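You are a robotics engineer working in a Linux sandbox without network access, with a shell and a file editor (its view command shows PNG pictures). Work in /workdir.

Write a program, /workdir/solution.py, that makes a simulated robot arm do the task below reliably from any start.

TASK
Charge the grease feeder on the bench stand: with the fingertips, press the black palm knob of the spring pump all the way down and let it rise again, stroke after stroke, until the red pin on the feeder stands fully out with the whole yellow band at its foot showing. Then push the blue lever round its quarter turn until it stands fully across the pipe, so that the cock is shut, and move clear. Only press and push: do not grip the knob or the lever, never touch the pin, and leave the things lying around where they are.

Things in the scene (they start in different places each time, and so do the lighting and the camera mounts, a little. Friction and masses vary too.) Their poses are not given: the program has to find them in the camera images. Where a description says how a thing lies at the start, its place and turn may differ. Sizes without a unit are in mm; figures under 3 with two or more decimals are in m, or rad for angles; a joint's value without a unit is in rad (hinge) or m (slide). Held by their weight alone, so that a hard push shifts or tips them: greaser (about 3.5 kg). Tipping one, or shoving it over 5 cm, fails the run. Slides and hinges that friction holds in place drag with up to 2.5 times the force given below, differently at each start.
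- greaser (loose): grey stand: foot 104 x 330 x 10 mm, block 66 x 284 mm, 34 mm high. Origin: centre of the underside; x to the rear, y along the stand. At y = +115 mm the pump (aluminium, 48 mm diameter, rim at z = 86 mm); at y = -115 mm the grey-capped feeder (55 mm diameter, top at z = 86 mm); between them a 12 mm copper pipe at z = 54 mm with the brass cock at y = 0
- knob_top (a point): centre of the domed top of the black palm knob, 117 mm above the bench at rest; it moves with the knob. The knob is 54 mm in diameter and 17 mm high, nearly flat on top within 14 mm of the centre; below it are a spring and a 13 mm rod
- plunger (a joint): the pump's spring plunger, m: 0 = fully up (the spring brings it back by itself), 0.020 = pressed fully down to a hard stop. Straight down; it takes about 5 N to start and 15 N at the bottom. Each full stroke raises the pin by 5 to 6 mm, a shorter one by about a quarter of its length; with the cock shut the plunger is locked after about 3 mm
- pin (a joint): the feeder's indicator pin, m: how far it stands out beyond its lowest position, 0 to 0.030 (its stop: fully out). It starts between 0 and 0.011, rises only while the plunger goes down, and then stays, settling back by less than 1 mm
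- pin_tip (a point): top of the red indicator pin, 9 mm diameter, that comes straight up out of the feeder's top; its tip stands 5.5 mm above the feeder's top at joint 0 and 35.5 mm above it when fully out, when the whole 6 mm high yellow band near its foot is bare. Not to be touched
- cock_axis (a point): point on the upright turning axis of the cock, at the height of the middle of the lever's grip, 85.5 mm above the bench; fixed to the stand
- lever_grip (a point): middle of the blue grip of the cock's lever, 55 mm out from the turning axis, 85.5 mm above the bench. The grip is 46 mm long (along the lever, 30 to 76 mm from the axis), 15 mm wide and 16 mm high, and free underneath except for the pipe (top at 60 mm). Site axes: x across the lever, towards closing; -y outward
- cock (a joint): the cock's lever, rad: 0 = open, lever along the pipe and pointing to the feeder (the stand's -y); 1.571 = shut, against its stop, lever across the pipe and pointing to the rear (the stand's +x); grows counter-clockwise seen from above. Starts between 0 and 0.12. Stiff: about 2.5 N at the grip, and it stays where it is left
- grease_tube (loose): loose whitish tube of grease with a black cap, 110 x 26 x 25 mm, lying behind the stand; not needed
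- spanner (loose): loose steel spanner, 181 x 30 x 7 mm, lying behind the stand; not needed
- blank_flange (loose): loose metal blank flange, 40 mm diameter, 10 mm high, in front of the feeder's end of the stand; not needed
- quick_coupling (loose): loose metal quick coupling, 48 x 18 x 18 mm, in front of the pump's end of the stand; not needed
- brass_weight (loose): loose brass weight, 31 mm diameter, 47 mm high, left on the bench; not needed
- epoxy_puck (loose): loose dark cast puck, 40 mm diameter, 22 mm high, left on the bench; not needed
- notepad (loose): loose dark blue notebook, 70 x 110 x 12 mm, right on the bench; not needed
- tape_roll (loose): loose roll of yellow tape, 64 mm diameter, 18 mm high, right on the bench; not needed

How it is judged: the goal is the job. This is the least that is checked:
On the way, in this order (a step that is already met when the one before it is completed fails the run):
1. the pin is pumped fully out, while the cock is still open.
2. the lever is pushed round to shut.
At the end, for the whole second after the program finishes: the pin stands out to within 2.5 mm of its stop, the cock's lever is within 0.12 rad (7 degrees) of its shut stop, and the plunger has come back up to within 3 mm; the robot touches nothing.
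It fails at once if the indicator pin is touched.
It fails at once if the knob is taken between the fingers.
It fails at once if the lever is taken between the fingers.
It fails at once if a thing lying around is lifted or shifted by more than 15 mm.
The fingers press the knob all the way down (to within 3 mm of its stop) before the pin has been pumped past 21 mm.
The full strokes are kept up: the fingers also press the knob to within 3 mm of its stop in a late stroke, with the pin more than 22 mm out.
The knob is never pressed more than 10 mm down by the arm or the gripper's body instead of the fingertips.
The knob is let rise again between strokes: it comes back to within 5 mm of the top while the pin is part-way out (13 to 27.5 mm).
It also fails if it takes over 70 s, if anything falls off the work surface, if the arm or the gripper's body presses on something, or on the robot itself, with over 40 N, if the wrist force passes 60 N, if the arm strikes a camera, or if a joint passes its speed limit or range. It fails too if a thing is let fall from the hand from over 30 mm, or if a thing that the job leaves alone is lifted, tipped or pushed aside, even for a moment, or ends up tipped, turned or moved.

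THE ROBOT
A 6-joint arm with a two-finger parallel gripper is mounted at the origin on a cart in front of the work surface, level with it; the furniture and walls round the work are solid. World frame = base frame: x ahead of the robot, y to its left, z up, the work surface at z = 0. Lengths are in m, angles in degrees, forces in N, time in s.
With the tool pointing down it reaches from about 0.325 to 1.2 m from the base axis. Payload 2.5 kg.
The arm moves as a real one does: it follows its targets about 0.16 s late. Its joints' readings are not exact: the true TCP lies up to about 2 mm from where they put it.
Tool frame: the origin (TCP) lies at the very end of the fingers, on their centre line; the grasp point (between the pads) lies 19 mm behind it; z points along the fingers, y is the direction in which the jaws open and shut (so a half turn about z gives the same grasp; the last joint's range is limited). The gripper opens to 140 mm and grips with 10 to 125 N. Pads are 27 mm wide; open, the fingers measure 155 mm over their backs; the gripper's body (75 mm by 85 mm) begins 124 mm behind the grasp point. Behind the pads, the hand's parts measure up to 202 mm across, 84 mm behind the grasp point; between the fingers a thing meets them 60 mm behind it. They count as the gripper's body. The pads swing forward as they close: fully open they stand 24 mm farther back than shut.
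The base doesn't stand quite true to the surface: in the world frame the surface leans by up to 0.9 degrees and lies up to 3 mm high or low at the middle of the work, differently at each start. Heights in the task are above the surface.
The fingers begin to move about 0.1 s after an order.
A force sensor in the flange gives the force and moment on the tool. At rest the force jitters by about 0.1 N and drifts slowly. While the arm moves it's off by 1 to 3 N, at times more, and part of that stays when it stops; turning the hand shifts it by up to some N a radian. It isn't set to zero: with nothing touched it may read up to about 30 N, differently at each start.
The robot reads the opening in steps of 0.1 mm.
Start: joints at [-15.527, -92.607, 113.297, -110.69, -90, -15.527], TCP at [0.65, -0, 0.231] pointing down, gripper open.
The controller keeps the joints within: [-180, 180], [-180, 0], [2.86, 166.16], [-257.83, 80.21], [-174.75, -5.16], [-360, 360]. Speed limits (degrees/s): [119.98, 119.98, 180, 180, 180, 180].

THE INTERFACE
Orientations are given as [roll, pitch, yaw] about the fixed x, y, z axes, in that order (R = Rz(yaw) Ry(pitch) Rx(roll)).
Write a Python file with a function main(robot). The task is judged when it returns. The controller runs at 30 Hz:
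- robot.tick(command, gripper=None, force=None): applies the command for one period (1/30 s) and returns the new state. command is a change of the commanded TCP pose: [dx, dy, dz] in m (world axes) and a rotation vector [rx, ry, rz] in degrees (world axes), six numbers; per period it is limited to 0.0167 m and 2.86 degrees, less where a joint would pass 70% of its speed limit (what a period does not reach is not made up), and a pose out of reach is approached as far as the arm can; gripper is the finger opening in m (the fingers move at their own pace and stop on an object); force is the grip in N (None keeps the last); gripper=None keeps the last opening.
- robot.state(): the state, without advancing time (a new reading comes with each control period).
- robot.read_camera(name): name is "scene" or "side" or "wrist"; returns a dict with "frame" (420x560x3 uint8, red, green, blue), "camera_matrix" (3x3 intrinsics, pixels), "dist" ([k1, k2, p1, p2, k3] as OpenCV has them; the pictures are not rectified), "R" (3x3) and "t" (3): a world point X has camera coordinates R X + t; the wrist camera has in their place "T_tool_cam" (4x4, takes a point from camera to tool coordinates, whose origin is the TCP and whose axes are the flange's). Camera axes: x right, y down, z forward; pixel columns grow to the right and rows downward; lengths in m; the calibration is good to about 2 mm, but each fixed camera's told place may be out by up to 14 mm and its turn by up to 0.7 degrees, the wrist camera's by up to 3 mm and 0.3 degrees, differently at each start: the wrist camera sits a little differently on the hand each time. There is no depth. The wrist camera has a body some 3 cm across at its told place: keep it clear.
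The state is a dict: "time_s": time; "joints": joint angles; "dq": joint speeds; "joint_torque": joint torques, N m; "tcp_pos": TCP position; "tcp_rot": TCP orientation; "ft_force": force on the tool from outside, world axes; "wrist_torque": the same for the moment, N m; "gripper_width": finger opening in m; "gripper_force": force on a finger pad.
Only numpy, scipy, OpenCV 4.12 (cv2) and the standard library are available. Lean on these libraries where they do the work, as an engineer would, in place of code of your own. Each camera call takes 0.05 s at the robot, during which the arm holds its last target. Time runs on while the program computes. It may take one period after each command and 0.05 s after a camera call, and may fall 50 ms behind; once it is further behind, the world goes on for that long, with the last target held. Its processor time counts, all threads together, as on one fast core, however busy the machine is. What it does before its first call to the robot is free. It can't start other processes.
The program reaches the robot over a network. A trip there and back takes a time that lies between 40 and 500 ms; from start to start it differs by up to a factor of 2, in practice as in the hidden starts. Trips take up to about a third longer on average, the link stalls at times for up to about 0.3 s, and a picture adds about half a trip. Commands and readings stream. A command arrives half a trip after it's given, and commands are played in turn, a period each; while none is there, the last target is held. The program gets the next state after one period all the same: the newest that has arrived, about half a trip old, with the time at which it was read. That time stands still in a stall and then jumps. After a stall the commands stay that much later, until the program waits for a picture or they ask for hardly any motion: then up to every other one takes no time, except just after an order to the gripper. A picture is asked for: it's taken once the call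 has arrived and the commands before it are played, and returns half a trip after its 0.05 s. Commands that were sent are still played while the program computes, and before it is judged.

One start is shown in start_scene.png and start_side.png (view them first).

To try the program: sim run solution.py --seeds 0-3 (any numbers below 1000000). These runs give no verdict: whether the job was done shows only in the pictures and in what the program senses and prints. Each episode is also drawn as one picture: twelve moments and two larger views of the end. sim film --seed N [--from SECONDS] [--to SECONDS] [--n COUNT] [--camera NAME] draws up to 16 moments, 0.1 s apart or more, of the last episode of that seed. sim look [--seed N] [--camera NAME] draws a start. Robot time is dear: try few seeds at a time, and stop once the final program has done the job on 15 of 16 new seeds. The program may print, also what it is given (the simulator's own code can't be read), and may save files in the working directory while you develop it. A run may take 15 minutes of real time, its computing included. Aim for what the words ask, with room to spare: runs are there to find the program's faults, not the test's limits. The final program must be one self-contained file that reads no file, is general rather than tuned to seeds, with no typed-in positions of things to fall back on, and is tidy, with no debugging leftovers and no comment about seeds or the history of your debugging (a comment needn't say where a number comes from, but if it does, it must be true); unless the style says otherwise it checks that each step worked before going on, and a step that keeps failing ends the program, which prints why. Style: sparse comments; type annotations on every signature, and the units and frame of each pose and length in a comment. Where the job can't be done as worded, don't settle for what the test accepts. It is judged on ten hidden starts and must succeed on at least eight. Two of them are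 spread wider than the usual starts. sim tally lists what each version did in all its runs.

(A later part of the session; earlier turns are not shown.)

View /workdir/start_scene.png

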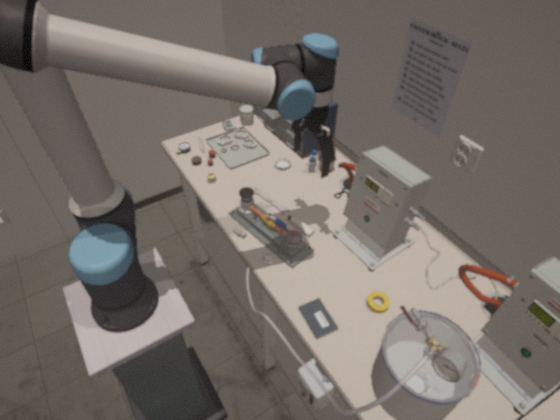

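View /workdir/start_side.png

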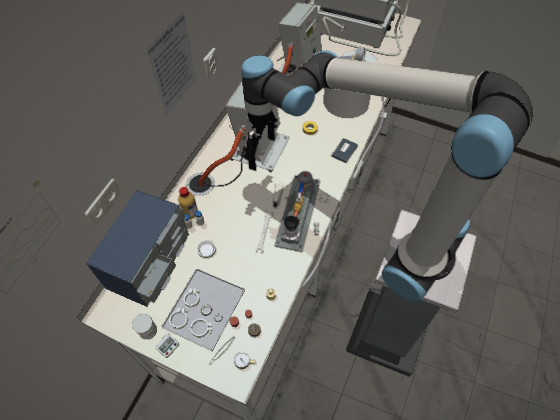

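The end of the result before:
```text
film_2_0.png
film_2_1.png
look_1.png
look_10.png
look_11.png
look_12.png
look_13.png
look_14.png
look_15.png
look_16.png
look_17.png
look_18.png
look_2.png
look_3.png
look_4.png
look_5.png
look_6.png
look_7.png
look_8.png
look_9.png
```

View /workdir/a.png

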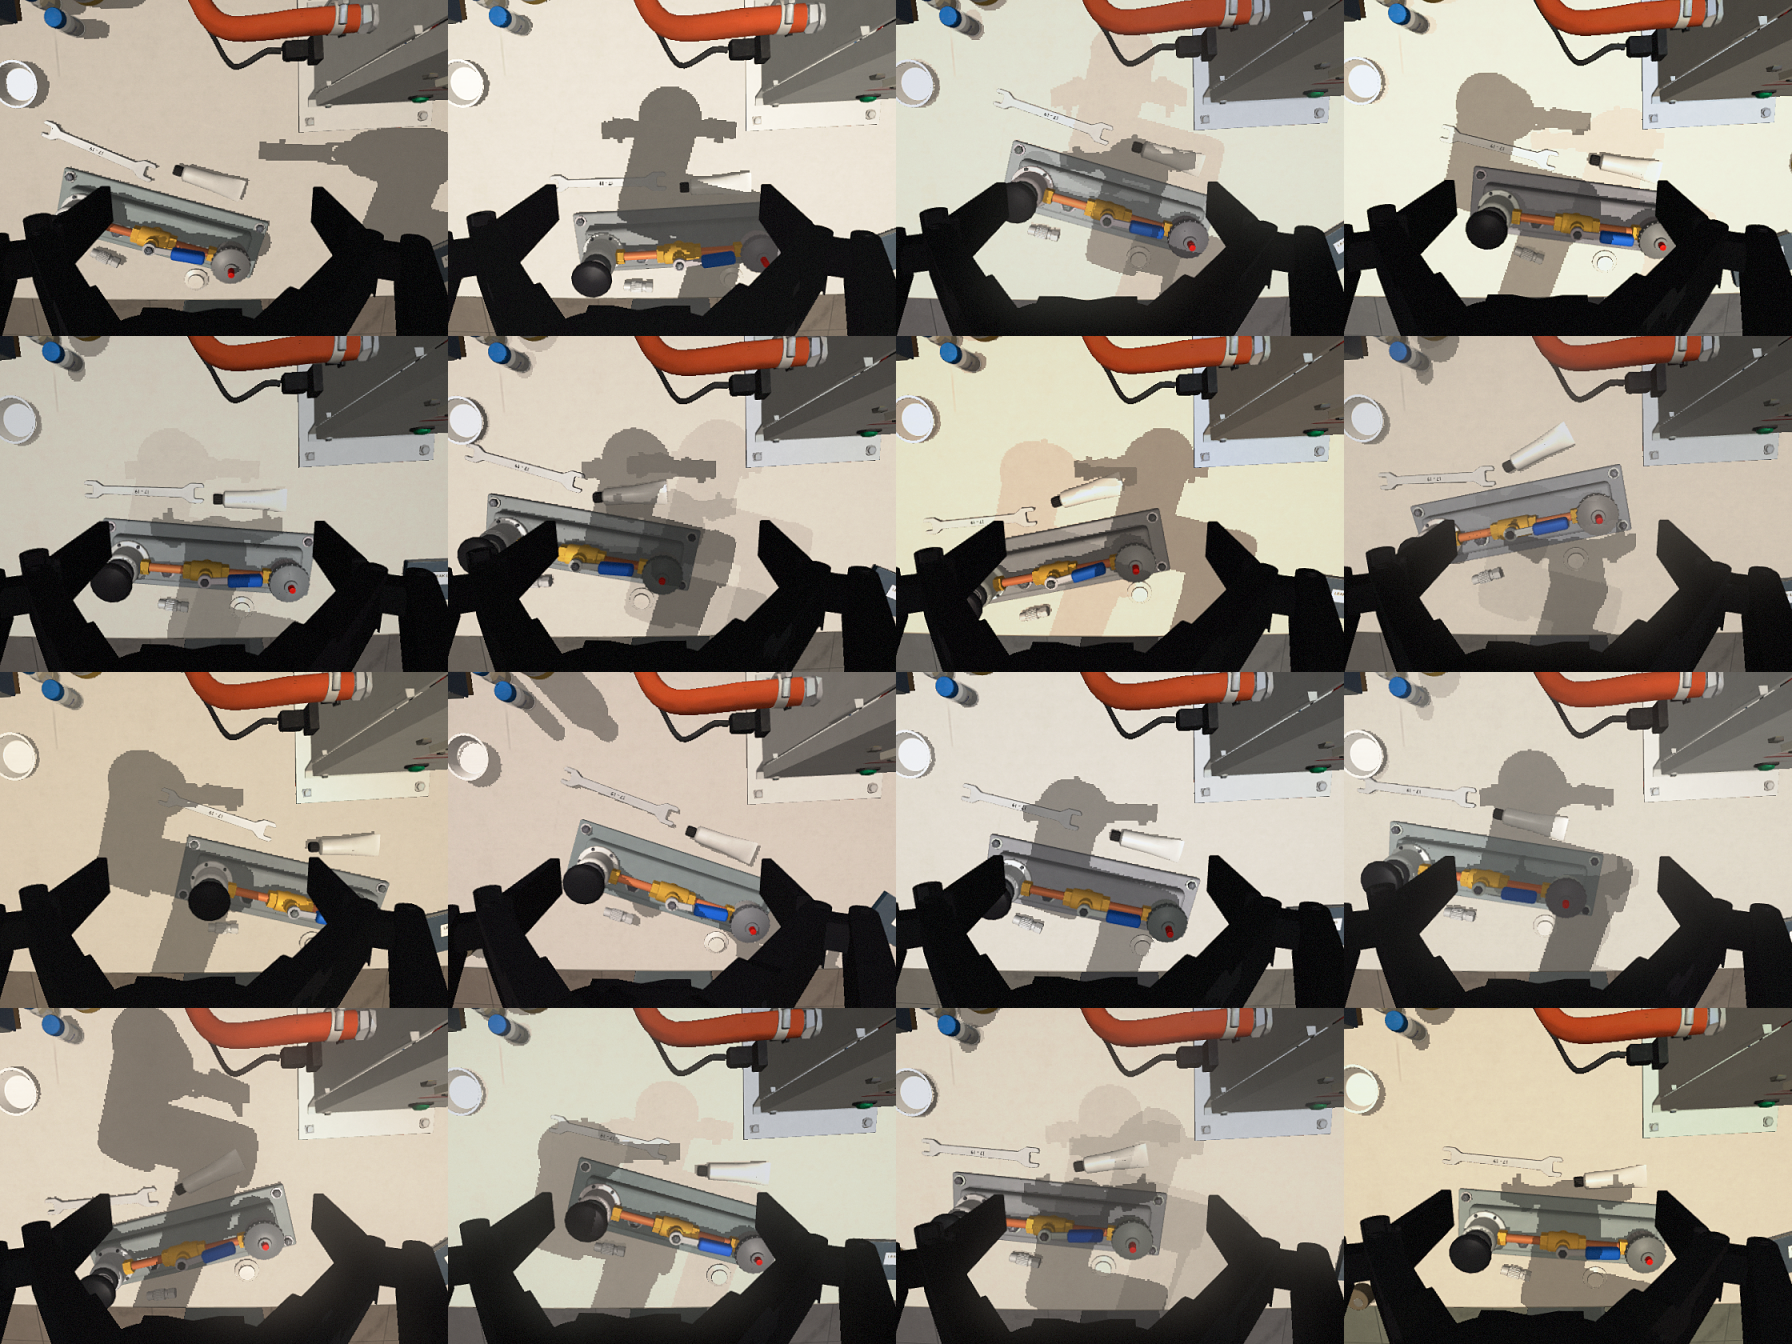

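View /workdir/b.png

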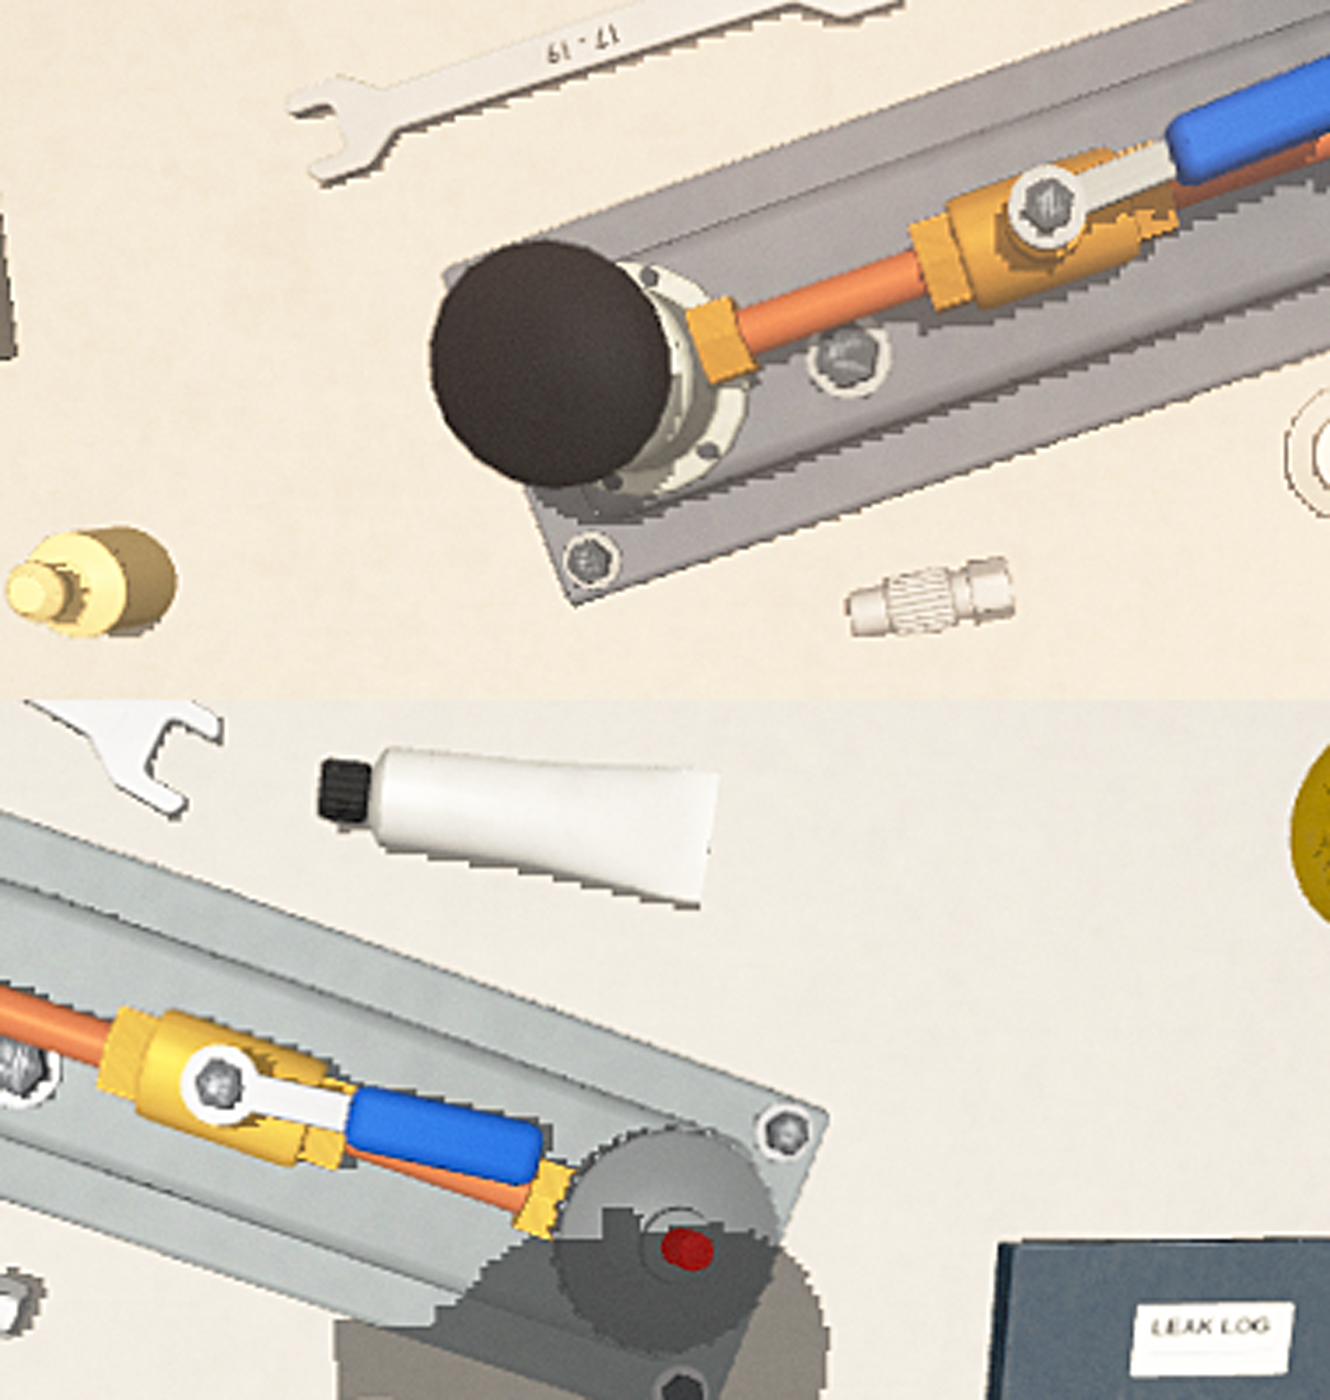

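```bash
cd /workdir; cat > core.py <<'E'
"""Charge the grease feeder with the palm pump, then shut the cock.

Lengths are in m, angles in rad, forces in N and times in s. Poses are in the world
frame unless marked "stand": origin under the cock, x to the rear, y towards the pump.
"""
from __future__ import annotations

import itertools
import math
from collections.abc import Callable
from dataclasses import dataclass
from typing import Any

import cv2
import numpy as np
from scipy.optimize import least_squares
from scipy.spatial.transform import Rotation

RATE = 30  # Hz

# The greaser (m, stand frame).
PUMP_Y = 0.115
FEEDER_Y = -0.115
FEEDER_TOP_Z = 0.086
KNOB_TOP_Z = 0.117
KNOB_RIM_Z = 0.106
KNOB_RADIUS = 0.027
STROKE = 0.020
PIN_RADIUS = 0.0045
PIN_TRAVEL = 0.030
PIN_REST = 0.0055  # tip above the feeder's top with the pin fully in
BAND_HEIGHT = 0.006
GRIP_Z = 0.0855
GRIP_REACH = 0.055
GRIP_HALF_WIDTH = 0.0075
SHUT = math.pi / 2  # rad, lever angle

# TCP positions from which to search the bench (m, world).
SEARCH_POSES = ((0.49, 0.0, 0.35), (0.43, 0.12, 0.38), (0.43, -0.12, 0.38), (0.57, 0.0, 0.40))
# TCP position that shows knob, lever and the side of the pin together (m, stand).
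INSPECT_POSE = (-0.060, 0.040, 0.165)
FINGERTIP_ROW = 215  # px; the shut fingers fill the wrist picture below this row


class StepFailed(Exception):
    """A step did not work, and the job cannot go on."""


@dataclass
class Stand:
    origin: np.ndarray  # m, world
    yaw: float  # rad, about world z

    def to_world(self, point: Any) -> np.ndarray:
        """Stand frame to world frame, m."""
        return self.origin + Rotation.from_euler("z", self.yaw).apply(point)

    def to_stand(self, point: np.ndarray) -> np.ndarray:
        """World frame to stand frame, m."""
        return Rotation.from_euler("z", -self.yaw).apply(point - self.origin)


class Plan:
    """A picture redrawn on a level plane, with columns along world x and rows along world y."""

    def __init__(self, view: View, centre: np.ndarray, half: float, step: float) -> None:
        # centre: m, world, sets the plane's height; half: half the side, m; step: m per pixel.
        self.corner = centre - (half, half, 0.0)
        self.step = step
        size = (round(2 * half / step),) * 2
        basis = np.column_stack([(step, 0, 0), (0, step, 0), self.corner - view.position])
        warp = view.matrix @ view.rotation.T @ basis
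        self.image = cv2.warpPerspective(view.image, warp, size, flags=cv2.INTER_LINEAR | cv2.WARP_INVERSE_MAP,
                                         borderValue=(128, 128, 128))

    def to_world(self, pixel: Any) -> np.ndarray:
        return self.corner + (pixel[0] * self.step, pixel[1] * self.step, 0.0)

    def blobs(self, select: Callable[[np.ndarray], np.ndarray], least: float, most: float) -> list[np.ndarray]:
        """Centres (m, world) of the selected patches with an area between least and most (m^2)."""
        mask = cv2.morphologyEx(select(self.image).astype(np.uint8), cv2.MORPH_OPEN, np.ones((3, 3), np.uint8))
        _, _, stats, centres = cv2.connectedComponentsWithStats(mask)
        areas = stats[1:, cv2.CC_STAT_AREA] * self.step**2
        return [self.to_world(c) for c, area in zip(centres[1:], areas) if least < area < most]


class View:
    """An undistorted wrist picture and the camera's pose (m, world)."""

    def __init__(self, shot: dict[str, Any], state: dict[str, Any]) -> None:
        tool = Rotation.from_euler("xyz", state["tcp_rot"], degrees=True).as_matrix()
        mount = np.asarray(shot["T_tool_cam"])
        self.rotation = tool @ mount[:3, :3]
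        self.position = state["tcp_pos"] + tool @ mount[:3, 3]
        self.matrix = np.asarray(shot["camera_matrix"])
        self.image = cv2.undistort(shot["frame"], self.matrix, np.asarray(shot["dist"]))[:FINGERTIP_ROW]


def is_blue(image: np.ndarray) -> np.ndarray:
    return cv2.inRange(cv2.cvtColor(image, cv2.COLOR_RGB2HSV), (100, 130, 45), (125, 255, 255)) > 0


def is_red(image: np.ndarray) -> np.ndarray:
    hue, saturation, value = cv2.split(cv2.cvtColor(image, cv2.COLOR_RGB2HSV))
    return ((hue <= 5) | (hue >= 172)) & (saturation > 130) & (value > 40)


def log_grey(image: np.ndarray) -> np.ndarray:
    return np.log(cv2.cvtColor(image, cv2.COLOR_RGB2GRAY).astype(np.float32) + 15)


def fit_knob(view: View, guess: np.ndarray) -> np.ndarray | None:
    """Centre of the knob's outline near a guess (both m, world), or None if there is no such disc."""
    plan = Plan(view, guess, 0.04, 0.0005)
    middle, rays = 80, 90
    polar = cv2.warpPolar(log_grey(plan.image), (middle, rays), (middle, middle), middle, cv2.INTER_LINEAR)
    radius = KNOB_RADIUS / plan.step
    inner, outer = round(radius) - 10, round(radius) + 10
    radii = inner + np.argmax(cv2.Sobel(polar, cv2.CV_32F, 1, 0)[:, inner:outer], axis=1)
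    turns = np.arange(rays) * 2 * np.pi / rays
    edge = middle + radii[:, None] * np.column_stack([np.cos(turns), np.sin(turns)])
    fit = least_squares(lambda c: np.linalg.norm(edge - c[:2], axis=1) - c[2], [middle, middle, radius], loss="cauchy")
    if np.mean(np.abs(fit.fun) < 2.5) < 0.55 or abs(fit.x[2] / radius - 1) > 0.1:
        return None
    return plan.to_world(fit.x)


def find_knobs(view: View, plan: Plan) -> list[np.ndarray]:
    """Centres (m, world) of the dark discs of the knob's size."""
    radius = round(KNOB_RADIUS / plan.step)
    half = round(1.25 * radius)
    template = cv2.circle(np.ones((2 * half + 1,) * 2, np.float32), (half, half), radius, 0, -1)
    score = cv2.matchTemplate(log_grey(plan.image), template, cv2.TM_CCOEFF)
    knobs = []
    for _ in range(4):
        peak = cv2.minMaxLoc(score)[3]
        cv2.circle(score, peak, radius, 0, -1)
        knobs.append(fit_knob(view, plan.to_world(np.add(peak, half))))
    return [knob for knob in knobs if knob is not None]


def find_greaser(view: View, bench_z: float = 0.0) -> tuple[Stand, float] | None:
    """The stand's pose and the lever's angle (rad), from a knob, a grip and a pin that fit together."""
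    def plan_at(height: float) -> Plan:
        return Plan(view, np.append(view.position[:2], bench_z + height), 0.3, 0.001)

    knobs = find_knobs(view, plan_at(KNOB_RIM_Z))
    grips = plan_at(GRIP_Z).blobs(is_blue, 4e-4, 12e-4)
    pins = plan_at(FEEDER_TOP_Z + 2 * PIN_REST).blobs(is_red, 0.3e-4, 3e-4)
    best, best_misfit = None, 0.015
    for knob, grip, pin in itertools.product(knobs, grips, pins):
        along = (knob - pin)[:2]
        span = np.linalg.norm(along)
        stand = Stand(np.append(knob[:2] - along / span * PUMP_Y, bench_z), math.atan2(-along[0], along[1]))
        x, y, _ = stand.to_stand(grip)
        angle = math.atan2(x, -y)
        misfit = math.hypot((span - (PUMP_Y - FEEDER_Y)) / 2, math.hypot(x, y) - GRIP_REACH)
        if misfit < best_misfit and -0.2 < angle < SHUT + 0.2:
            best, best_misfit = (stand, angle), misfit
    return best


class Arm:
    """Streams moves with the shut fingers pointing down, and keeps the readings that come back."""

    def __init__(self, robot: Any) -> None:
        self.robot = robot
        self.state = robot.state()
        self.target = self.pose()  # commanded x, y, z (m, world) and yaw (rad)
        self.trace: list[np.ndarray] = []  # TCP position (m) and force (N), world

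    def pose(self) -> np.ndarray:
        return np.append(self.state["tcp_pos"], math.radians(self.state["tcp_rot"][2]))

    def step(self, target: np.ndarray) -> None:
        change = target - self.target
        self.state = self.robot.tick([*change[:3], 0.0, 0.0, math.degrees(change[3])], gripper=0.0, force=100.0)
        self.target = target.copy()
        self.trace.append(np.concatenate([self.state["tcp_pos"], self.state["ft_force"]]))

    def hold(self, duration: float) -> None:
        for _ in range(round(duration * RATE)):
            self.step(self.target)

    def follow(self, path: Callable[[float], np.ndarray], duration: float) -> None:
        for share in np.linspace(0, 1, math.ceil(duration * RATE) + 1)[1:]:
            self.step(path(share * share * (3 - 2 * share)))

    def move(self, position: np.ndarray, yaw: float, speed: float = 0.2) -> None:
        start, change = self.target, np.append(position, yaw) - self.target
        duration = max(np.linalg.norm(change[:3]) / speed, abs(change[3]) / 0.9, 0.4)
        self.follow(lambda share: start + share * change, duration)

    def look(self) -> View:
        self.hold(0.4)
        shot = self.robot.read_camera("wrist")
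        self.state = self.robot.state()
        return View(shot, self.state)
E
cat > rec.py <<'E'

import pickle as _pk
class Rec:
    def __init__(s,r): s.r=r; s.log=[]; s.shots=[]
    def state(s): return s.r.state()
    def tick(s,c,**k):
        st=s.r.tick(c,**k); s.log.append((list(c),st)); return st
    def read_camera(s,n):
        c=s.r.read_camera(n); s.shots.append((n,c,s.r.state())); return c
_main=main
def main(robot):
    r=Rec(robot); key='%05d'%(abs(robot.state()['ft_force'][0])*1e6%100000)
    try: _main(r)
    finally:
        print('key',key); _pk.dump((r.log,r.shots),open('/workdir/data/r_%s.pkl'%key,'wb'))
E
cat > t.py <<'E'
from core import *
import pickle,glob,time
for f in glob.glob('data/e_*'):
    for n,c,s in pickle.load(open(f,'rb')):
        if n=='wrist':
            t=time.time(); print(s['tcp_pos'].round(2),find_greaser(View(c,s)),round(time.time()-t,3))
E
python3 t.py
```

```text
[ 0.65 -0.    0.23] None 0.066
[0.55 0.   0.3 ] None 0.035
[ 0.45 -0.    0.3 ] (Stand(origin=array([ 0.52961287, -0.0768689 ,  0.        ]), yaw=-0.3354568418179359), 0.11512029482397719) 0.035
[0.45 0.   0.2 ] (Stand(origin=array([ 0.53016   , -0.07711088,  0.        ]), yaw=-0.33601410781874236), 0.11629090765664093) 0.034
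[0.45 0.1  0.18] None 0.04
[ 0.45 -0.1   0.18] (Stand(origin=array([ 0.53014602, -0.07513626,  0.        ]), yaw=-0.3317065692711592), 0.1068926196382168) 0.039
[ 0.65 -0.    0.23] None 0.037
[ 0.55 -0.    0.3 ] (Stand(origin=array([0.56802958, 0.07704916, 0.        ]), yaw=0.3204819062864276), 0.04718897942692206) 0.042
[0.45 0.   0.3 ] (Stand(origin=array([0.56754391, 0.07774333, 0.        ]), yaw=0.3137903881747596), 0.07454289980964547) 0.033
[ 0.45 -0.    0.2 ] (Stand(origin=array([0.56770805, 0.07769875, 0.        ]), yaw=0.31130823838926835), 0.08355475554312362) 0.042
[0.45 0.1  0.18] (Stand(origin=array([0.5686605 , 0.07704693, 0.        ]), yaw=0.31347310459806654), 0.07177420959986613) 0.034
[ 0.45 -0.1   0.18] None 0.035
```

```bash
cd /workdir; cat > x1.py <<'E'

def main(robot):
    arm=Arm(robot)
    arm.move(np.array(SEARCH_POSES[0]),0.0)
    st,ang=find_greaser(arm.look()); print(st,ang)
    arm.move(st.to_world(INSPECT_POSE),st.yaw)
    st,ang=find_greaser(arm.look()); print(st,ang)
    K=lambda d: st.to_world((0,PUMP_Y,KNOB_TOP_Z-d))
    arm.move(K(-.02),st.yaw); arm.move(K(-.008),st.yaw); arm.hold(.8)
    f0=arm.state['ft_force'].copy()
    d=-.008
    while d<.028:
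        d+=(.01 if d<.012 else .002)/30
        arm.step(np.append(K(d),st.yaw))
        if arm.state['ft_force'][2]-f0[2]>24: break
    arm.hold(1.0); print('bottom',d,arm.state['tcp_pos'],arm.state['ft_force']-f0,arm.state['time_s'])
    d-=.0005
    for i in range(7):
        arm.move(K(-.025),st.yaw,.05)
        arm.move(st.to_world(INSPECT_POSE),st.yaw); print(find_greaser(arm.look()))
        if i==6: break
        arm.move(K(-.015),st.yaw); arm.move(K(d),st.yaw,.04); arm.hold(.5); print(arm.state['ft_force']-f0,arm.state['time_s'])
    def L(a,z,gap=0.0075+0.007):
        return np.append(st.to_world((.052*math.sin(a)-gap*math.cos(a),-.052*math.cos(a)-gap*math.sin(a),z)),st.yaw+a+math.pi/2)
    a0=ang-.2
    p=L(a0,.16); arm.move(p[:3],p[3]); arm.look()
    p=L(a0,.076); arm.move(p[:3],p[3],.1); arm.look(); f0=arm.state['ft_force'].copy()
    arm.follow(lambda s:L(a0+s*(1.45-a0),.076),3.0); arm.look(); print(arm.state['ft_force']-f0)
    a=1.45
    while a<1.72:
        a+=.06/30; arm.step(L(a,.076))
        if np.linalg.norm((arm.state['ft_force']-f0)[:2])>13: break
    arm.look(); print(a,arm.state['ft_force']-f0)
    p=L(a-.15,.076); arm.move(p[:3],p[3]); p=L(a-.15,.17); arm.move(p[:3],p[3]); arm.look()
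E
cat core.py x1.py rec.py > run.py; sim run run.py --seeds 0
```

```text
seed 0: ran (46.93 s)
  peaks (forces smoothed over 0.04 s; joint_speed as a share of its limit): {'wrist_N': 39.38, 'joint_speed': 0.47}
  printed:
    Stand(origin=array([ 0.52905397, -0.07721218,  0.        ]), yaw=-0.3313748973489412) 0.11179852513920609
    Stand(origin=array([ 0.53048668, -0.07584367,  0.        ]), yaw=-0.33079934981323345) 0.10585918029397703
    bottom 0.019866666666666612 [0.56810236 0.03296867 0.09817504] [-19.50987325   4.06192544  33.90715488] 11.4833
    (Stand(origin=array([ 0.53022035, -0.07598566,  0.        ]), yaw=-0.33035428988747606), 0.10830307252804508)
    [-12.57366961   2.73081033  21.80042303] 15.325
    (Stand(origin=array([ 0.52993285, -0.07593779,  0.        ]), yaw=-0.33099423094199365), 0.1105935022849468)
    [-11.57824398   2.4923479   21.26951625] 19.15
    (Stand(origin=array([ 0.53001353, -0.0759066 ,  0.        ]), yaw=-0.33230824945305876), 0.11400199535963776)
    [-12.24247639   2.33875119  20.93134198] 22.9667
    (Stand(origin=array([ 0.52876571, -0.07651614,  0.        ]), yaw=-0.3323607701306959), 0.11380512433422256)
    [-12.85855587   2.07034015  21.37921383] 26.8
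    (Stand(origin=array([ 0.52997714, -0.07592105,  0.        ]), yaw=-0.3324570306899982), 0.11359105110503502)
    [-11.28215534   2.98830512  21.09901456] 30.775
    (Stand(origin=array([ 0.53000328, -0.0759112 ,  0.        ]), yaw=-0.33239777394578157), 0.11466848806143325)
    [-11.96063396   2.61725727  21.49203386] 34.5917
    (Stand(origin=array([ 0.53000897, -0.07591003,  0.        ]), yaw=-0.33232839429565963), 0.11405898939625757)
    [ -1.30859924 -16.78948823  -1.35436734]
    1.452 [ -0.70387592 -17.09002654  -1.22850541]
    key 60742
seed 0 drawn, picture: /workdir/pics/film_3_0.png
1 run
```

```bash
cd /workdir; cat > an.py <<'E'
import pickle,sys,numpy as np,cv2
log,shots=pickle.load(open('data/r_%s.pkl'%sys.argv[1],'rb'))
t0,t1,k=float(sys.argv[2]),float(sys.argv[3]),int(sys.argv[4])
np.set_printoptions(suppress=True,linewidth=200)
cmd=np.array([.65,0,.2312]);f0=None
for i,(c,s) in enumerate(log):
    cmd=cmd+c[:3]
    if t0<=s['time_s']<=t1:
        if f0 is None:f0=s['ft_force']
        if i%k==0: print('%.2f'%s['time_s'],(cmd*1e3).round(1),(s['tcp_pos']*1e3).round(2),round(s['tcp_rot'][2],1),(s['ft_force']-f0).round(1),s['gripper_width'],round(s['gripper_force'],1))
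E
python3 an.py 60742 6 12.6 3; echo;  python3 an.py 60742 14 16 2; echo; python3 an.py 60742 39 45 4
python3 -c "
import pickle,cv2,numpy as np
log,sh=pickle.load(open('data/r_60742.pkl','rb'))
ims=[c['frame'][...,::-1] for n,c,s in sh]
print(len(ims))
cv2.imwrite('a.png',np.vstack([np.hstack([ims[i] for i in r]) for r in ([0,1,9],[10,11,13])]))
cv2.imwrite('b.png',cv2.resize(np.vstack([np.hstack([ims[i][70:170,430:540] for i in r]) for r in ([1,2,3,4],[5,6,7,8])]),None,fx=4,fy=4,interpolation=cv2.INTER_NEAREST))
"
```

View /workdir/a.png

View /workdir/b.png

```text
6.05 [567.8  32.9 111.3] [567.91  32.93 113.5 ] -19.0 [-0.2 -0.3  0.3] 0.0 3.2
6.15 [567.8  32.9 110.3] [567.92  32.92 112.52] -19.0 [0.1 0.1 0.2] 0.0 3.4
6.25 [567.8  32.9 109.3] [567.92  32.94 111.52] -19.0 [-0.4 -0.1  0.7] 0.0 3.6
6.35 [567.8  32.9 108.3] [567.92  32.94 110.53] -19.0 [-0.4  0.4  1.5] 0.0 3.8
6.45 [567.8  32.9 107.3] [567.92  32.95 109.55] -19.0 [-0.9  0.3  1.9] 0.0 4.0
6.55 [567.8  32.9 106.3] [567.93  32.94 108.56] -19.0 [-1.4 -0.   2.3] 0.0 4.2
6.65 [567.8  32.9 105.3] [567.92  32.95 107.57] -19.0 [-1.5  0.4  2.6] 0.0 4.4
6.75 [567.8  32.9 104.6] [567.93  32.95 106.58] -18.9 [-1.6  1.   3.3] 0.0 4.6
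6.85 [567.8  32.9 104.4] [567.93  32.97 105.64] -18.9 [-1.8  0.9  3.1] 0.0 4.7
6.95 [567.8  32.9 104.2] [567.92  32.97 105.06] -18.9 [-2.5  1.1  3.8] 0.0 4.8
7.05 [567.8  32.9 104. ] [567.92  32.97 104.75] -19.0 [-2.5  0.7  3.6] 0.0 4.9
7.15 [567.8  32.9 103.8] [567.93  32.97 104.52] -18.9 [-2.9  1.   3.6] 0.0 4.9
7.25 [567.8  32.9 103.6] [567.93  32.97 104.31] -18.9 [-2.6  1.1  3.4] 0.0 5.0
7.35 [567.8  32.9 103.4] [567.93  32.97 104.11] -18.9 [-2.2  1.3  4. ] 0.0 5.0
7.45 [567.8  32.9 103.2] [567.93  32.97 103.91] -18.9 [-2.2  0.7  3.8] 0.0 5.0
7.55 [567.8  32.9 103. ] [567.93  32.98 103.71] -18.9 [-2.2  1.1  4.1] 0.0 5.1
7.65 [567.8  32.9 102.8] [567.93  32.97 103.52] -18.9 [-2.   0.9  4. ] 0.0 5.1
7.75 [567.8  32.9 102.6] [567.93  32.98 103.32] -18.9 [-2.1  1.3  3.6] 0.0 5.2
7.85 [567.8  32.9 102.4] [567.93  32.98 103.12] -18.9 [-2.   1.2  3.9] 0.0 5.2
7.95 [567.8  32.9 102.2] [567.93  32.98 102.92] -18.9 [-1.9  1.4  4.1] 0.0 5.2
8.05 [567.8  32.9 102. ] [567.92  32.98 102.72] -18.9 [-1.8  1.6  4.1] 0.0 5.3
8.15 [567.8  32.9 101.8] [567.93  32.97 102.53] -18.9 [-2.   1.6  4.5] 0.0 5.3
8.25 [567.8  32.9 101.6] [567.93  32.98 102.32] -18.9 [-2.2  1.   4.9] 0.0 5.4
8.35 [567.8  32.9 101.4] [567.93  32.98 102.13] -18.9 [-2.6  0.9  5.3] 0.0 5.4
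8.45 [567.8  32.9 101.2] [567.93  32.98 101.92] -18.9 [-2.5  1.3  5.4] 0.0 5.4
8.55 [567.8  32.9 101. ] [567.93  32.98 101.73] -18.9 [-2.7  1.2  4.9] 0.0 5.5
8.65 [567.8  32.9 100.8] [567.93  32.98 101.53] -18.9 [-2.5  0.8  5. ] 0.0 5.5
8.75 [567.8  32.9 100.6] [567.93  32.98 101.34] -18.9 [-2.7  1.1  5. ] 0.0 5.6
8.85 [567.8  32.9 100.4] [567.93  32.98 101.14] -18.9 [-2.6  1.2  5.1] 0.0 5.6
8.95 [567.8  32.9 100.2] [567.94  32.98 100.95] -18.9 [-3.3  1.2  5.5] 0.0 5.6
9.05 [567.8  32.9 100. ] [567.93  32.98 100.74] -18.9 [-3.3  0.6  5.2] 0.0 5.7
9.15 [567.8  32.9  99.8] [567.94  32.98 100.56] -18.9 [-3.2  0.8  5.5] 0.0 5.7
9.25 [567.8  32.9  99.6] [567.93  32.99 100.34] -18.9 [-3.4  0.9  6. ] 0.0 5.8
9.35 [567.8  32.9  99.4] [567.93  32.99 100.15] -18.9 [-2.9  0.9  5.8] 0.0 5.8
9.45 [567.8  32.9  99.2] [567.93  32.99  99.95] -18.9 [-3.3  0.9  5.7] 0.0 5.8
9.55 [567.8  32.9  99. ] [567.93  32.99  99.75] -18.9 [-3.2  0.9  5.8] 0.0 5.9
9.65 [567.8  32.9  98.8] [567.94  32.99  99.59] -18.9 [-3.5  0.4  6.1] 0.0 5.9
9.75 [567.8  32.9  98.6] [567.93  32.99  99.4 ] -18.9 [-3.6  0.2  6. ] 0.0 5.9
9.85 [567.8  32.9  98.4] [567.93  32.99  99.21] -18.9 [-3.1  0.6  6.5] 0.0 6.0
9.94 [567.8  32.9  98.2] [567.93  33.    99.03] -18.9 [-3.3  0.5  6.4] 0.0 6.0
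10.05 [567.8  32.9  98. ] [567.94  32.99  98.81] -18.9 [-3.8  0.4  6.4] 0.0 6.1
10.15 [567.8  32.9  97.8] [567.93  32.99  98.61] -18.9 [-3.4  0.8  6.7] 0.0 6.1
10.24 [567.8  32.9  97.6] [567.94  32.99  98.43] -18.9 [-4.2  0.7  8.8] 0.0 7.1
10.35 [567.8  32.9  97.4] [567.98  32.98  98.36] -18.9 [-7.4  1.2 13.7] 0.0 9.7
10.45 [567.8  32.9  97.2] [568.03  32.98  98.31] -18.9 [-10.2   2.   18.2] 0.0 12.0
10.55 [567.8  32.9  97.1] [568.06  32.97  98.25] -18.9 [-12.7   2.7  22.9] 0.0 14.3
10.65 [567.8  32.9  97.1] [568.1   32.97  98.2 ] -18.9 [-15.    3.   26.9] 0.0 16.2
10.75 [567.8  32.9  97.1] [568.1   32.97  98.18] -18.9 [-16.2   3.2  27.8] 0.0 16.7
10.85 [567.8  32.9  97.1] [568.11  32.96  98.18] -18.9 [-16.2   3.1  28.1] 0.0 16.9
10.94 [567.8  32.9  97.1] [568.1   32.96  98.18] -18.9 [-16.1   2.9  28.3] 0.0 16.9
11.04 [567.8  32.9  97.1] [568.11  32.97  98.18] -18.9 [-16.3   3.2  28.3] 0.0 16.9
11.15 [567.8  32.9  97.1] [568.11  32.96  98.18] -18.9 [-16.1   3.1  27.9] 0.0 16.9
11.25 [567.8  32.9  97.1] [568.1   32.97  98.18] -18.9 [-16.2   2.9  28.1] 0.0 16.9
11.35 [567.8  32.9  97.1] [568.11  32.97  98.18] -18.9 [-16.2   3.1  28.1] 0.0 16.9
11.45 [567.8  32.9  97.1] [568.11  32.97  98.18] -18.9 [-16.4   3.2  28.3] 0.0 16.9
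11.55 [567.8  32.9  97.8] [568.11  32.96  98.19] -18.9 [-15.9   3.4  28.4] 0.0 16.9
11.65 [567.8  32.9 101.2] [568.1   32.97  98.22] -18.9 [-14.7   3.   25.4] 0.0 15.4
11.75 [567.8  32.9 106.6] [567.92  33.01  98.78] -18.9 [-2.2 -0.2  4.8] 0.0 5.5
11.85 [567.8  32.9 113.4] [567.89  32.99 101.49] -18.9 [-0.9 -0.2  1.9] 0.0 4.4
11.95 [567.8  32.9 120.8] [567.9   32.96 106.31] -19.0 [ 1.5 -0.4 -0.9] 0.0 3.2
12.05 [567.8  32.9 128.1] [567.88  32.94 112.54] -19.0 [ 1.  -0.7 -3.9] 0.0 1.8
12.14 [567.8  32.9 134.5] [567.89  32.91 118.92] -19.0 [ 3.7 -1.6 -6.9] 0.0 0.0
12.25 [567.8  32.9 139.3] [567.91  32.9  126.54] -19.0 [ 3.1 -0.3 -6.3] 0.0 0.0
12.35 [567.8  32.9 141.8] [567.94  32.9  132.92] -19.0 [ 3.4 -0.7 -6. ] 0.0 0.0
12.45 [563.9  30.4 143.1] [567.97  32.9  137.85] -19.0 [ 3.1 -1.2 -6.2] 0.0 0.0
12.55 [546.8  19.6 148. ] [567.61  32.6  140.77] -19.0 [ 4.9 -0.4 -6.1] 0.0 0.0

14.06 [567.8  32.9 130.7] [557.72  26.07 136.38] -18.9 [0.3 1.6 0.6] 0.0 0.0
14.12 [567.8  32.9 128.7] [563.06  29.68 133.84] -18.9 [0.4 0.6 0.6] 0.0 0.0
14.19 [567.8  32.9 125.9] [565.69  31.47 132.09] -18.9 [-0.1 -0.8  1.3] 0.0 0.0
14.26 [567.8  32.9 122.5] [566.93  32.28 130.3 ] -18.9 [-0.7 -0.4  1.1] 0.0 0.0
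14.32 [567.8  32.9 118.7] [567.49  32.64 128.  ] -18.9 [-0.4 -0.4  0.9] 0.0 0.0
14.39 [567.8  32.9 114.8] [567.74  32.79 125.18] -18.9 [-0.5 -1.   1.3] 0.0 0.0
14.46 [567.8  32.9 110.9] [567.83  32.86 121.87] -19.0 [-0.3 -1.1  0.9] 0.0 0.0
14.53 [567.8  32.9 107.1] [567.88  32.89 118.24] -19.0 [-1.6 -0.4  6.1] 0.0 2.5
14.59 [567.8  32.9 103.8] [567.95  32.88 114.61] -19.0 [-4.1  0.4  6.9] 0.0 3.3
14.65 [567.8  32.9 100.9] [567.95  32.9  111.36] -19.0 [-4.7  0.6  8.2] 0.0 4.0
14.72 [567.8  32.9  98.9] [567.95  32.92 107.39] -19.0 [-6.   0.7 10.3] 0.0 4.7
14.78 [567.8  32.9  97.8] [567.94  32.94 104.61] -19.0 [-5.9  1.5 11.6] 0.0 5.2
14.86 [567.8  32.9  97.6] [567.95  32.95 101.69] -19.0 [-6.7  1.1 12.2] 0.0 5.7
14.93 [567.8  32.9  97.6] [567.94  32.96  99.88] -19.0 [-6.1  1.2 12.3] 0.0 6.0
14.99 [567.8  32.9  97.6] [567.94  32.98  98.88] -18.9 [-6.7  1.9 13.1] 0.0 6.1
15.05 [567.8  32.9  97.6] [567.95  32.98  98.44] -18.9 [-7.6  1.6 15.3] 0.0 7.2
15.12 [567.8  32.9  97.6] [568.    32.96  98.35] -18.9 [-11.9   2.5  21.2] 0.0 10.1
15.19 [567.8  32.9  97.6] [568.03  32.96  98.34] -18.9 [-12.8   3.   22.6] 0.0 10.7
15.26 [567.8  32.9  97.6] [568.04  32.95  98.34] -18.9 [-13.3   2.6  23. ] 0.0 10.9
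15.32 [567.8  32.9  97.6] [568.03  32.96  98.32] -18.9 [-13.3   2.7  23.1] 0.0 11.0
15.38 [567.8  32.9  98.3] [568.03  32.96  98.33] -18.9 [-13.6   2.6  23.1] 0.0 11.0
15.46 [567.8  32.9 100.3] [568.03  32.96  98.36] -18.9 [-12.2   2.6  21.6] 0.0 10.0
15.53 [567.8  32.9 103.2] [567.92  32.99  98.58] -18.9 [-7.3  1.1 12.1] 0.0 5.8
15.59 [567.8  32.9 107. ] [567.9   32.99  99.6 ] -18.9 [-5.4  0.7 10.4] 0.0 4.9
15.66 [567.8  32.9 111.4] [567.89  32.98 101.6 ] -18.9 [-3.5  1.1  8.2] 0.0 4.4
15.72 [567.8  32.9 116.1] [567.88  32.97 104.09] -19.0 [-3.3  1.4  8.1] 0.0 3.7
15.79 [567.8  32.9 121. ] [567.88  32.94 108.13] -19.0 [-3.2  1.   5.1] 0.0 2.8
15.86 [567.8  32.9 125.9] [567.89  32.93 112.32] -19.0 [-3.1  0.4  4.1] 0.0 1.9
15.93 [567.8  32.9 130.5] [567.89  32.91 116.85] -19.0 [-1.4  0.7  1.3] 0.0 1.0
15.99 [567.8  32.9 134.6] [567.89  32.9  121.51] -19.0 [-1.1 -0.3  0.7] 0.0 0.0

39.00 [ 495.8 -117.2  136.8] [ 496.04 -117.36  154.98] 65.7 [0. 0. 0.] 0.0 0.0
39.13 [ 495.8 -117.2  118. ] [ 496.04 -117.35  143.11] 65.7 [ 0.4  0.3 -1.4] 0.0 0.0
39.26 [ 495.8 -117.2   99.2] [ 496.07 -117.38  127.43] 65.7 [ 0.9 -0.7 -1.6] 0.0 0.0
39.40 [ 495.8 -117.2   84.1] [ 496.02 -117.35  107.81] 65.7 [ 1.  -1.5 -0.8] 0.0 0.0
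39.53 [ 495.8 -117.2   76.4] [ 495.87 -117.26   91.32] 65.7 [ 0.8 -0.  -1.9] 0.0 0.0
39.67 [ 495.8 -117.2   76. ] [ 495.7  -117.16   80.48] 65.7 [-0.3 -0.7 -1.6] 0.0 0.0
39.80 [ 495.8 -117.2   76. ] [ 495.71 -117.16   76.86] 65.7 [ 0.4 -0.3 -1.4] 0.0 0.0
39.93 [ 495.8 -117.2   76. ] [ 495.8  -117.21   76.16] 65.7 [ 0.8  0.1 -0.6] 0.0 0.0
40.17 [ 496.  -117.4   76. ] [ 495.83 -117.24   76.01] 65.7 [ 0.8  0.1 -1. ] 0.0 0.0
40.31 [ 496.9 -118.1   76. ] [ 495.97 -117.35   76.01] 65.8 [ 0.4  0.1 -1.5] 0.0 0.0
40.44 [ 498.5 -119.3   76. ] [ 496.6  -117.85   76.01] 66.7 [-0.2  0.2 -0.9] 0.0 0.0
40.58 [ 500.8 -120.9   76. ] [ 497.88 -118.84   76.01] 68.4 [ 0.9  0.5 -1.2] 0.0 0.0
40.71 [ 503.7 -122.7   76. ] [ 499.81 -120.23   76.01] 71.0 [-0.6 -1.5 -1.1] 0.0 0.0
40.84 [ 507.2 -124.5   76. ] [ 502.42 -121.87   76.01] 74.2 [-1.1 -1.1 -1.3] 0.0 0.0
40.98 [ 511.3 -126.3   76. ] [ 505.64 -123.68   76.  ] 78.2 [-0.1 -2.4 -1.6] 0.0 0.0
41.11 [ 515.9 -127.8   76. ] [ 509.15 -125.46   75.88] 82.6 [-5.5 -3.1  0.8] -0.0 2.4
41.24 [ 520.9 -129.    76. ] [ 513.46 -127.23   75.9 ] 87.6 [-6.  -5.9  0.2] -0.0 2.5
41.38 [ 526.3 -129.7   76. ] [ 518.26 -128.64   75.89] 92.9 [-7.1 -8.4 -0.8] -0.0 2.6
41.51 [ 531.8 -129.8   76. ] [ 523.44 -129.58   75.89] 98.5 [-6.7 -8.9 -2.5] -0.0 2.6
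41.64 [ 537.3 -129.4   76. ] [ 528.87 -130.01   75.9 ] 104.2 [ -5.9 -10.7  -2.5] -0.0 2.6
41.77 [ 542.7 -128.4   76. ] [ 534.41 -129.9    75.92] 110.1 [ -5.  -12.4  -2.9] -0.0 2.7
41.91 [ 547.9 -126.9   76. ] [ 539.91 -129.23   75.93] 116.0 [ -4.1 -13.8  -2.8] -0.0 2.8
42.04 [ 552.7 -125.    76. ] [ 545.18 -128.07   75.93] 121.7 [ -4.  -15.8  -3.8] -0.0 3.4
42.17 [ 557.  -122.9   76. ] [ 549.83 -126.57   75.95] 126.9 [ -3.6 -17.   -3.8] -0.0 3.8
42.30 [ 560.8 -120.5   76. ] [ 554.42 -124.58   75.97] 132.2 [ -2.6 -18.1  -3.9] -0.0 3.9
42.44 [ 564.  -118.2   76. ] [ 558.75 -122.19   75.98] 137.5 [ -2.5 -18.   -2.8] -0.0 3.9
42.58 [ 566.6 -116.    76. ] [ 562.25 -119.83   75.98] 141.9 [ -2.3 -18.4  -3.5] -0.0 3.9
42.71 [ 568.6 -114.1   76. ] [ 565.14 -117.56   75.99] 145.8 [ -1.  -18.   -2.9] -0.0 3.8
42.84 [ 570.  -112.6   76. ] [ 567.41 -115.52   75.99] 149.0 [ -0.4 -17.6  -1.8] -0.0 3.7
42.98 [ 570.8 -111.8   76. ] [ 569.07 -113.86   75.99] 151.5 [ -1.3 -17.4  -2.8] -0.0 3.6
43.11 [ 570.9 -111.6   76. ] [ 570.13 -112.73   75.99] 153.1 [ -1.1 -17.5  -2.1] -0.0 3.5
43.24 [ 570.9 -111.6   76. ] [ 570.6  -112.21   75.98] 153.9 [ -1.  -17.3  -2.1] -0.0 3.5
43.38 [ 570.9 -111.6   76. ] [ 570.72 -112.08   75.99] 154.1 [ -0.9 -17.1  -2.4] -0.0 3.4
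43.62 [ 571.  -111.5   76. ] [ 570.73 -112.05   75.99] 154.1 [ -1.2 -16.8  -2.2] -0.0 3.4
43.76 [ 571.  -111.5   76. ] [ 570.77 -112.02   75.99] 154.2 [ -1.2 -16.8  -2.1] -0.0 3.4
43.88 [ 571.  -111.5   76. ] [ 570.79 -111.98   75.98] 154.2 [ -0.8 -17.2  -2.4] -0.0 3.4
44.02 [ 571.  -111.5   76. ] [ 570.81 -111.96   75.98] 154.2 [ -0.6 -16.9  -2.3] -0.0 3.4
44.30 [ 569.5 -113.    76. ] [ 570.79 -112.03   75.99] 154.2 [ -0.8 -16.9  -2.6] -0.0 3.3
44.43 [ 566.7 -115.7   76. ] [ 570.11 -112.62   76.04] 152.8 [  2.2 -10.3  -1.9] -0.0 0.1
44.57 [ 565.2 -117.1   76. ] [ 567.91 -114.56   76.01] 149.6 [  1.3 -10.6  -1.4] -0.0 0.0
44.70 [ 565.2 -117.1   92.5] [ 565.91 -116.37   76.23] 146.8 [ 1.2 -9.8 -2.7] -0.0 0.0
44.83 [ 565.2 -117.1  127.7] [ 564.96 -116.81   85.62] 145.9 [  1.2 -10.2  -4.2] -0.0 0.0
44.97 [ 565.2 -117.1  160.2] [ 565.26 -117.14  112.67] 145.7 [  2.1 -10.5  -3.4] -0.0 0.0
14
```

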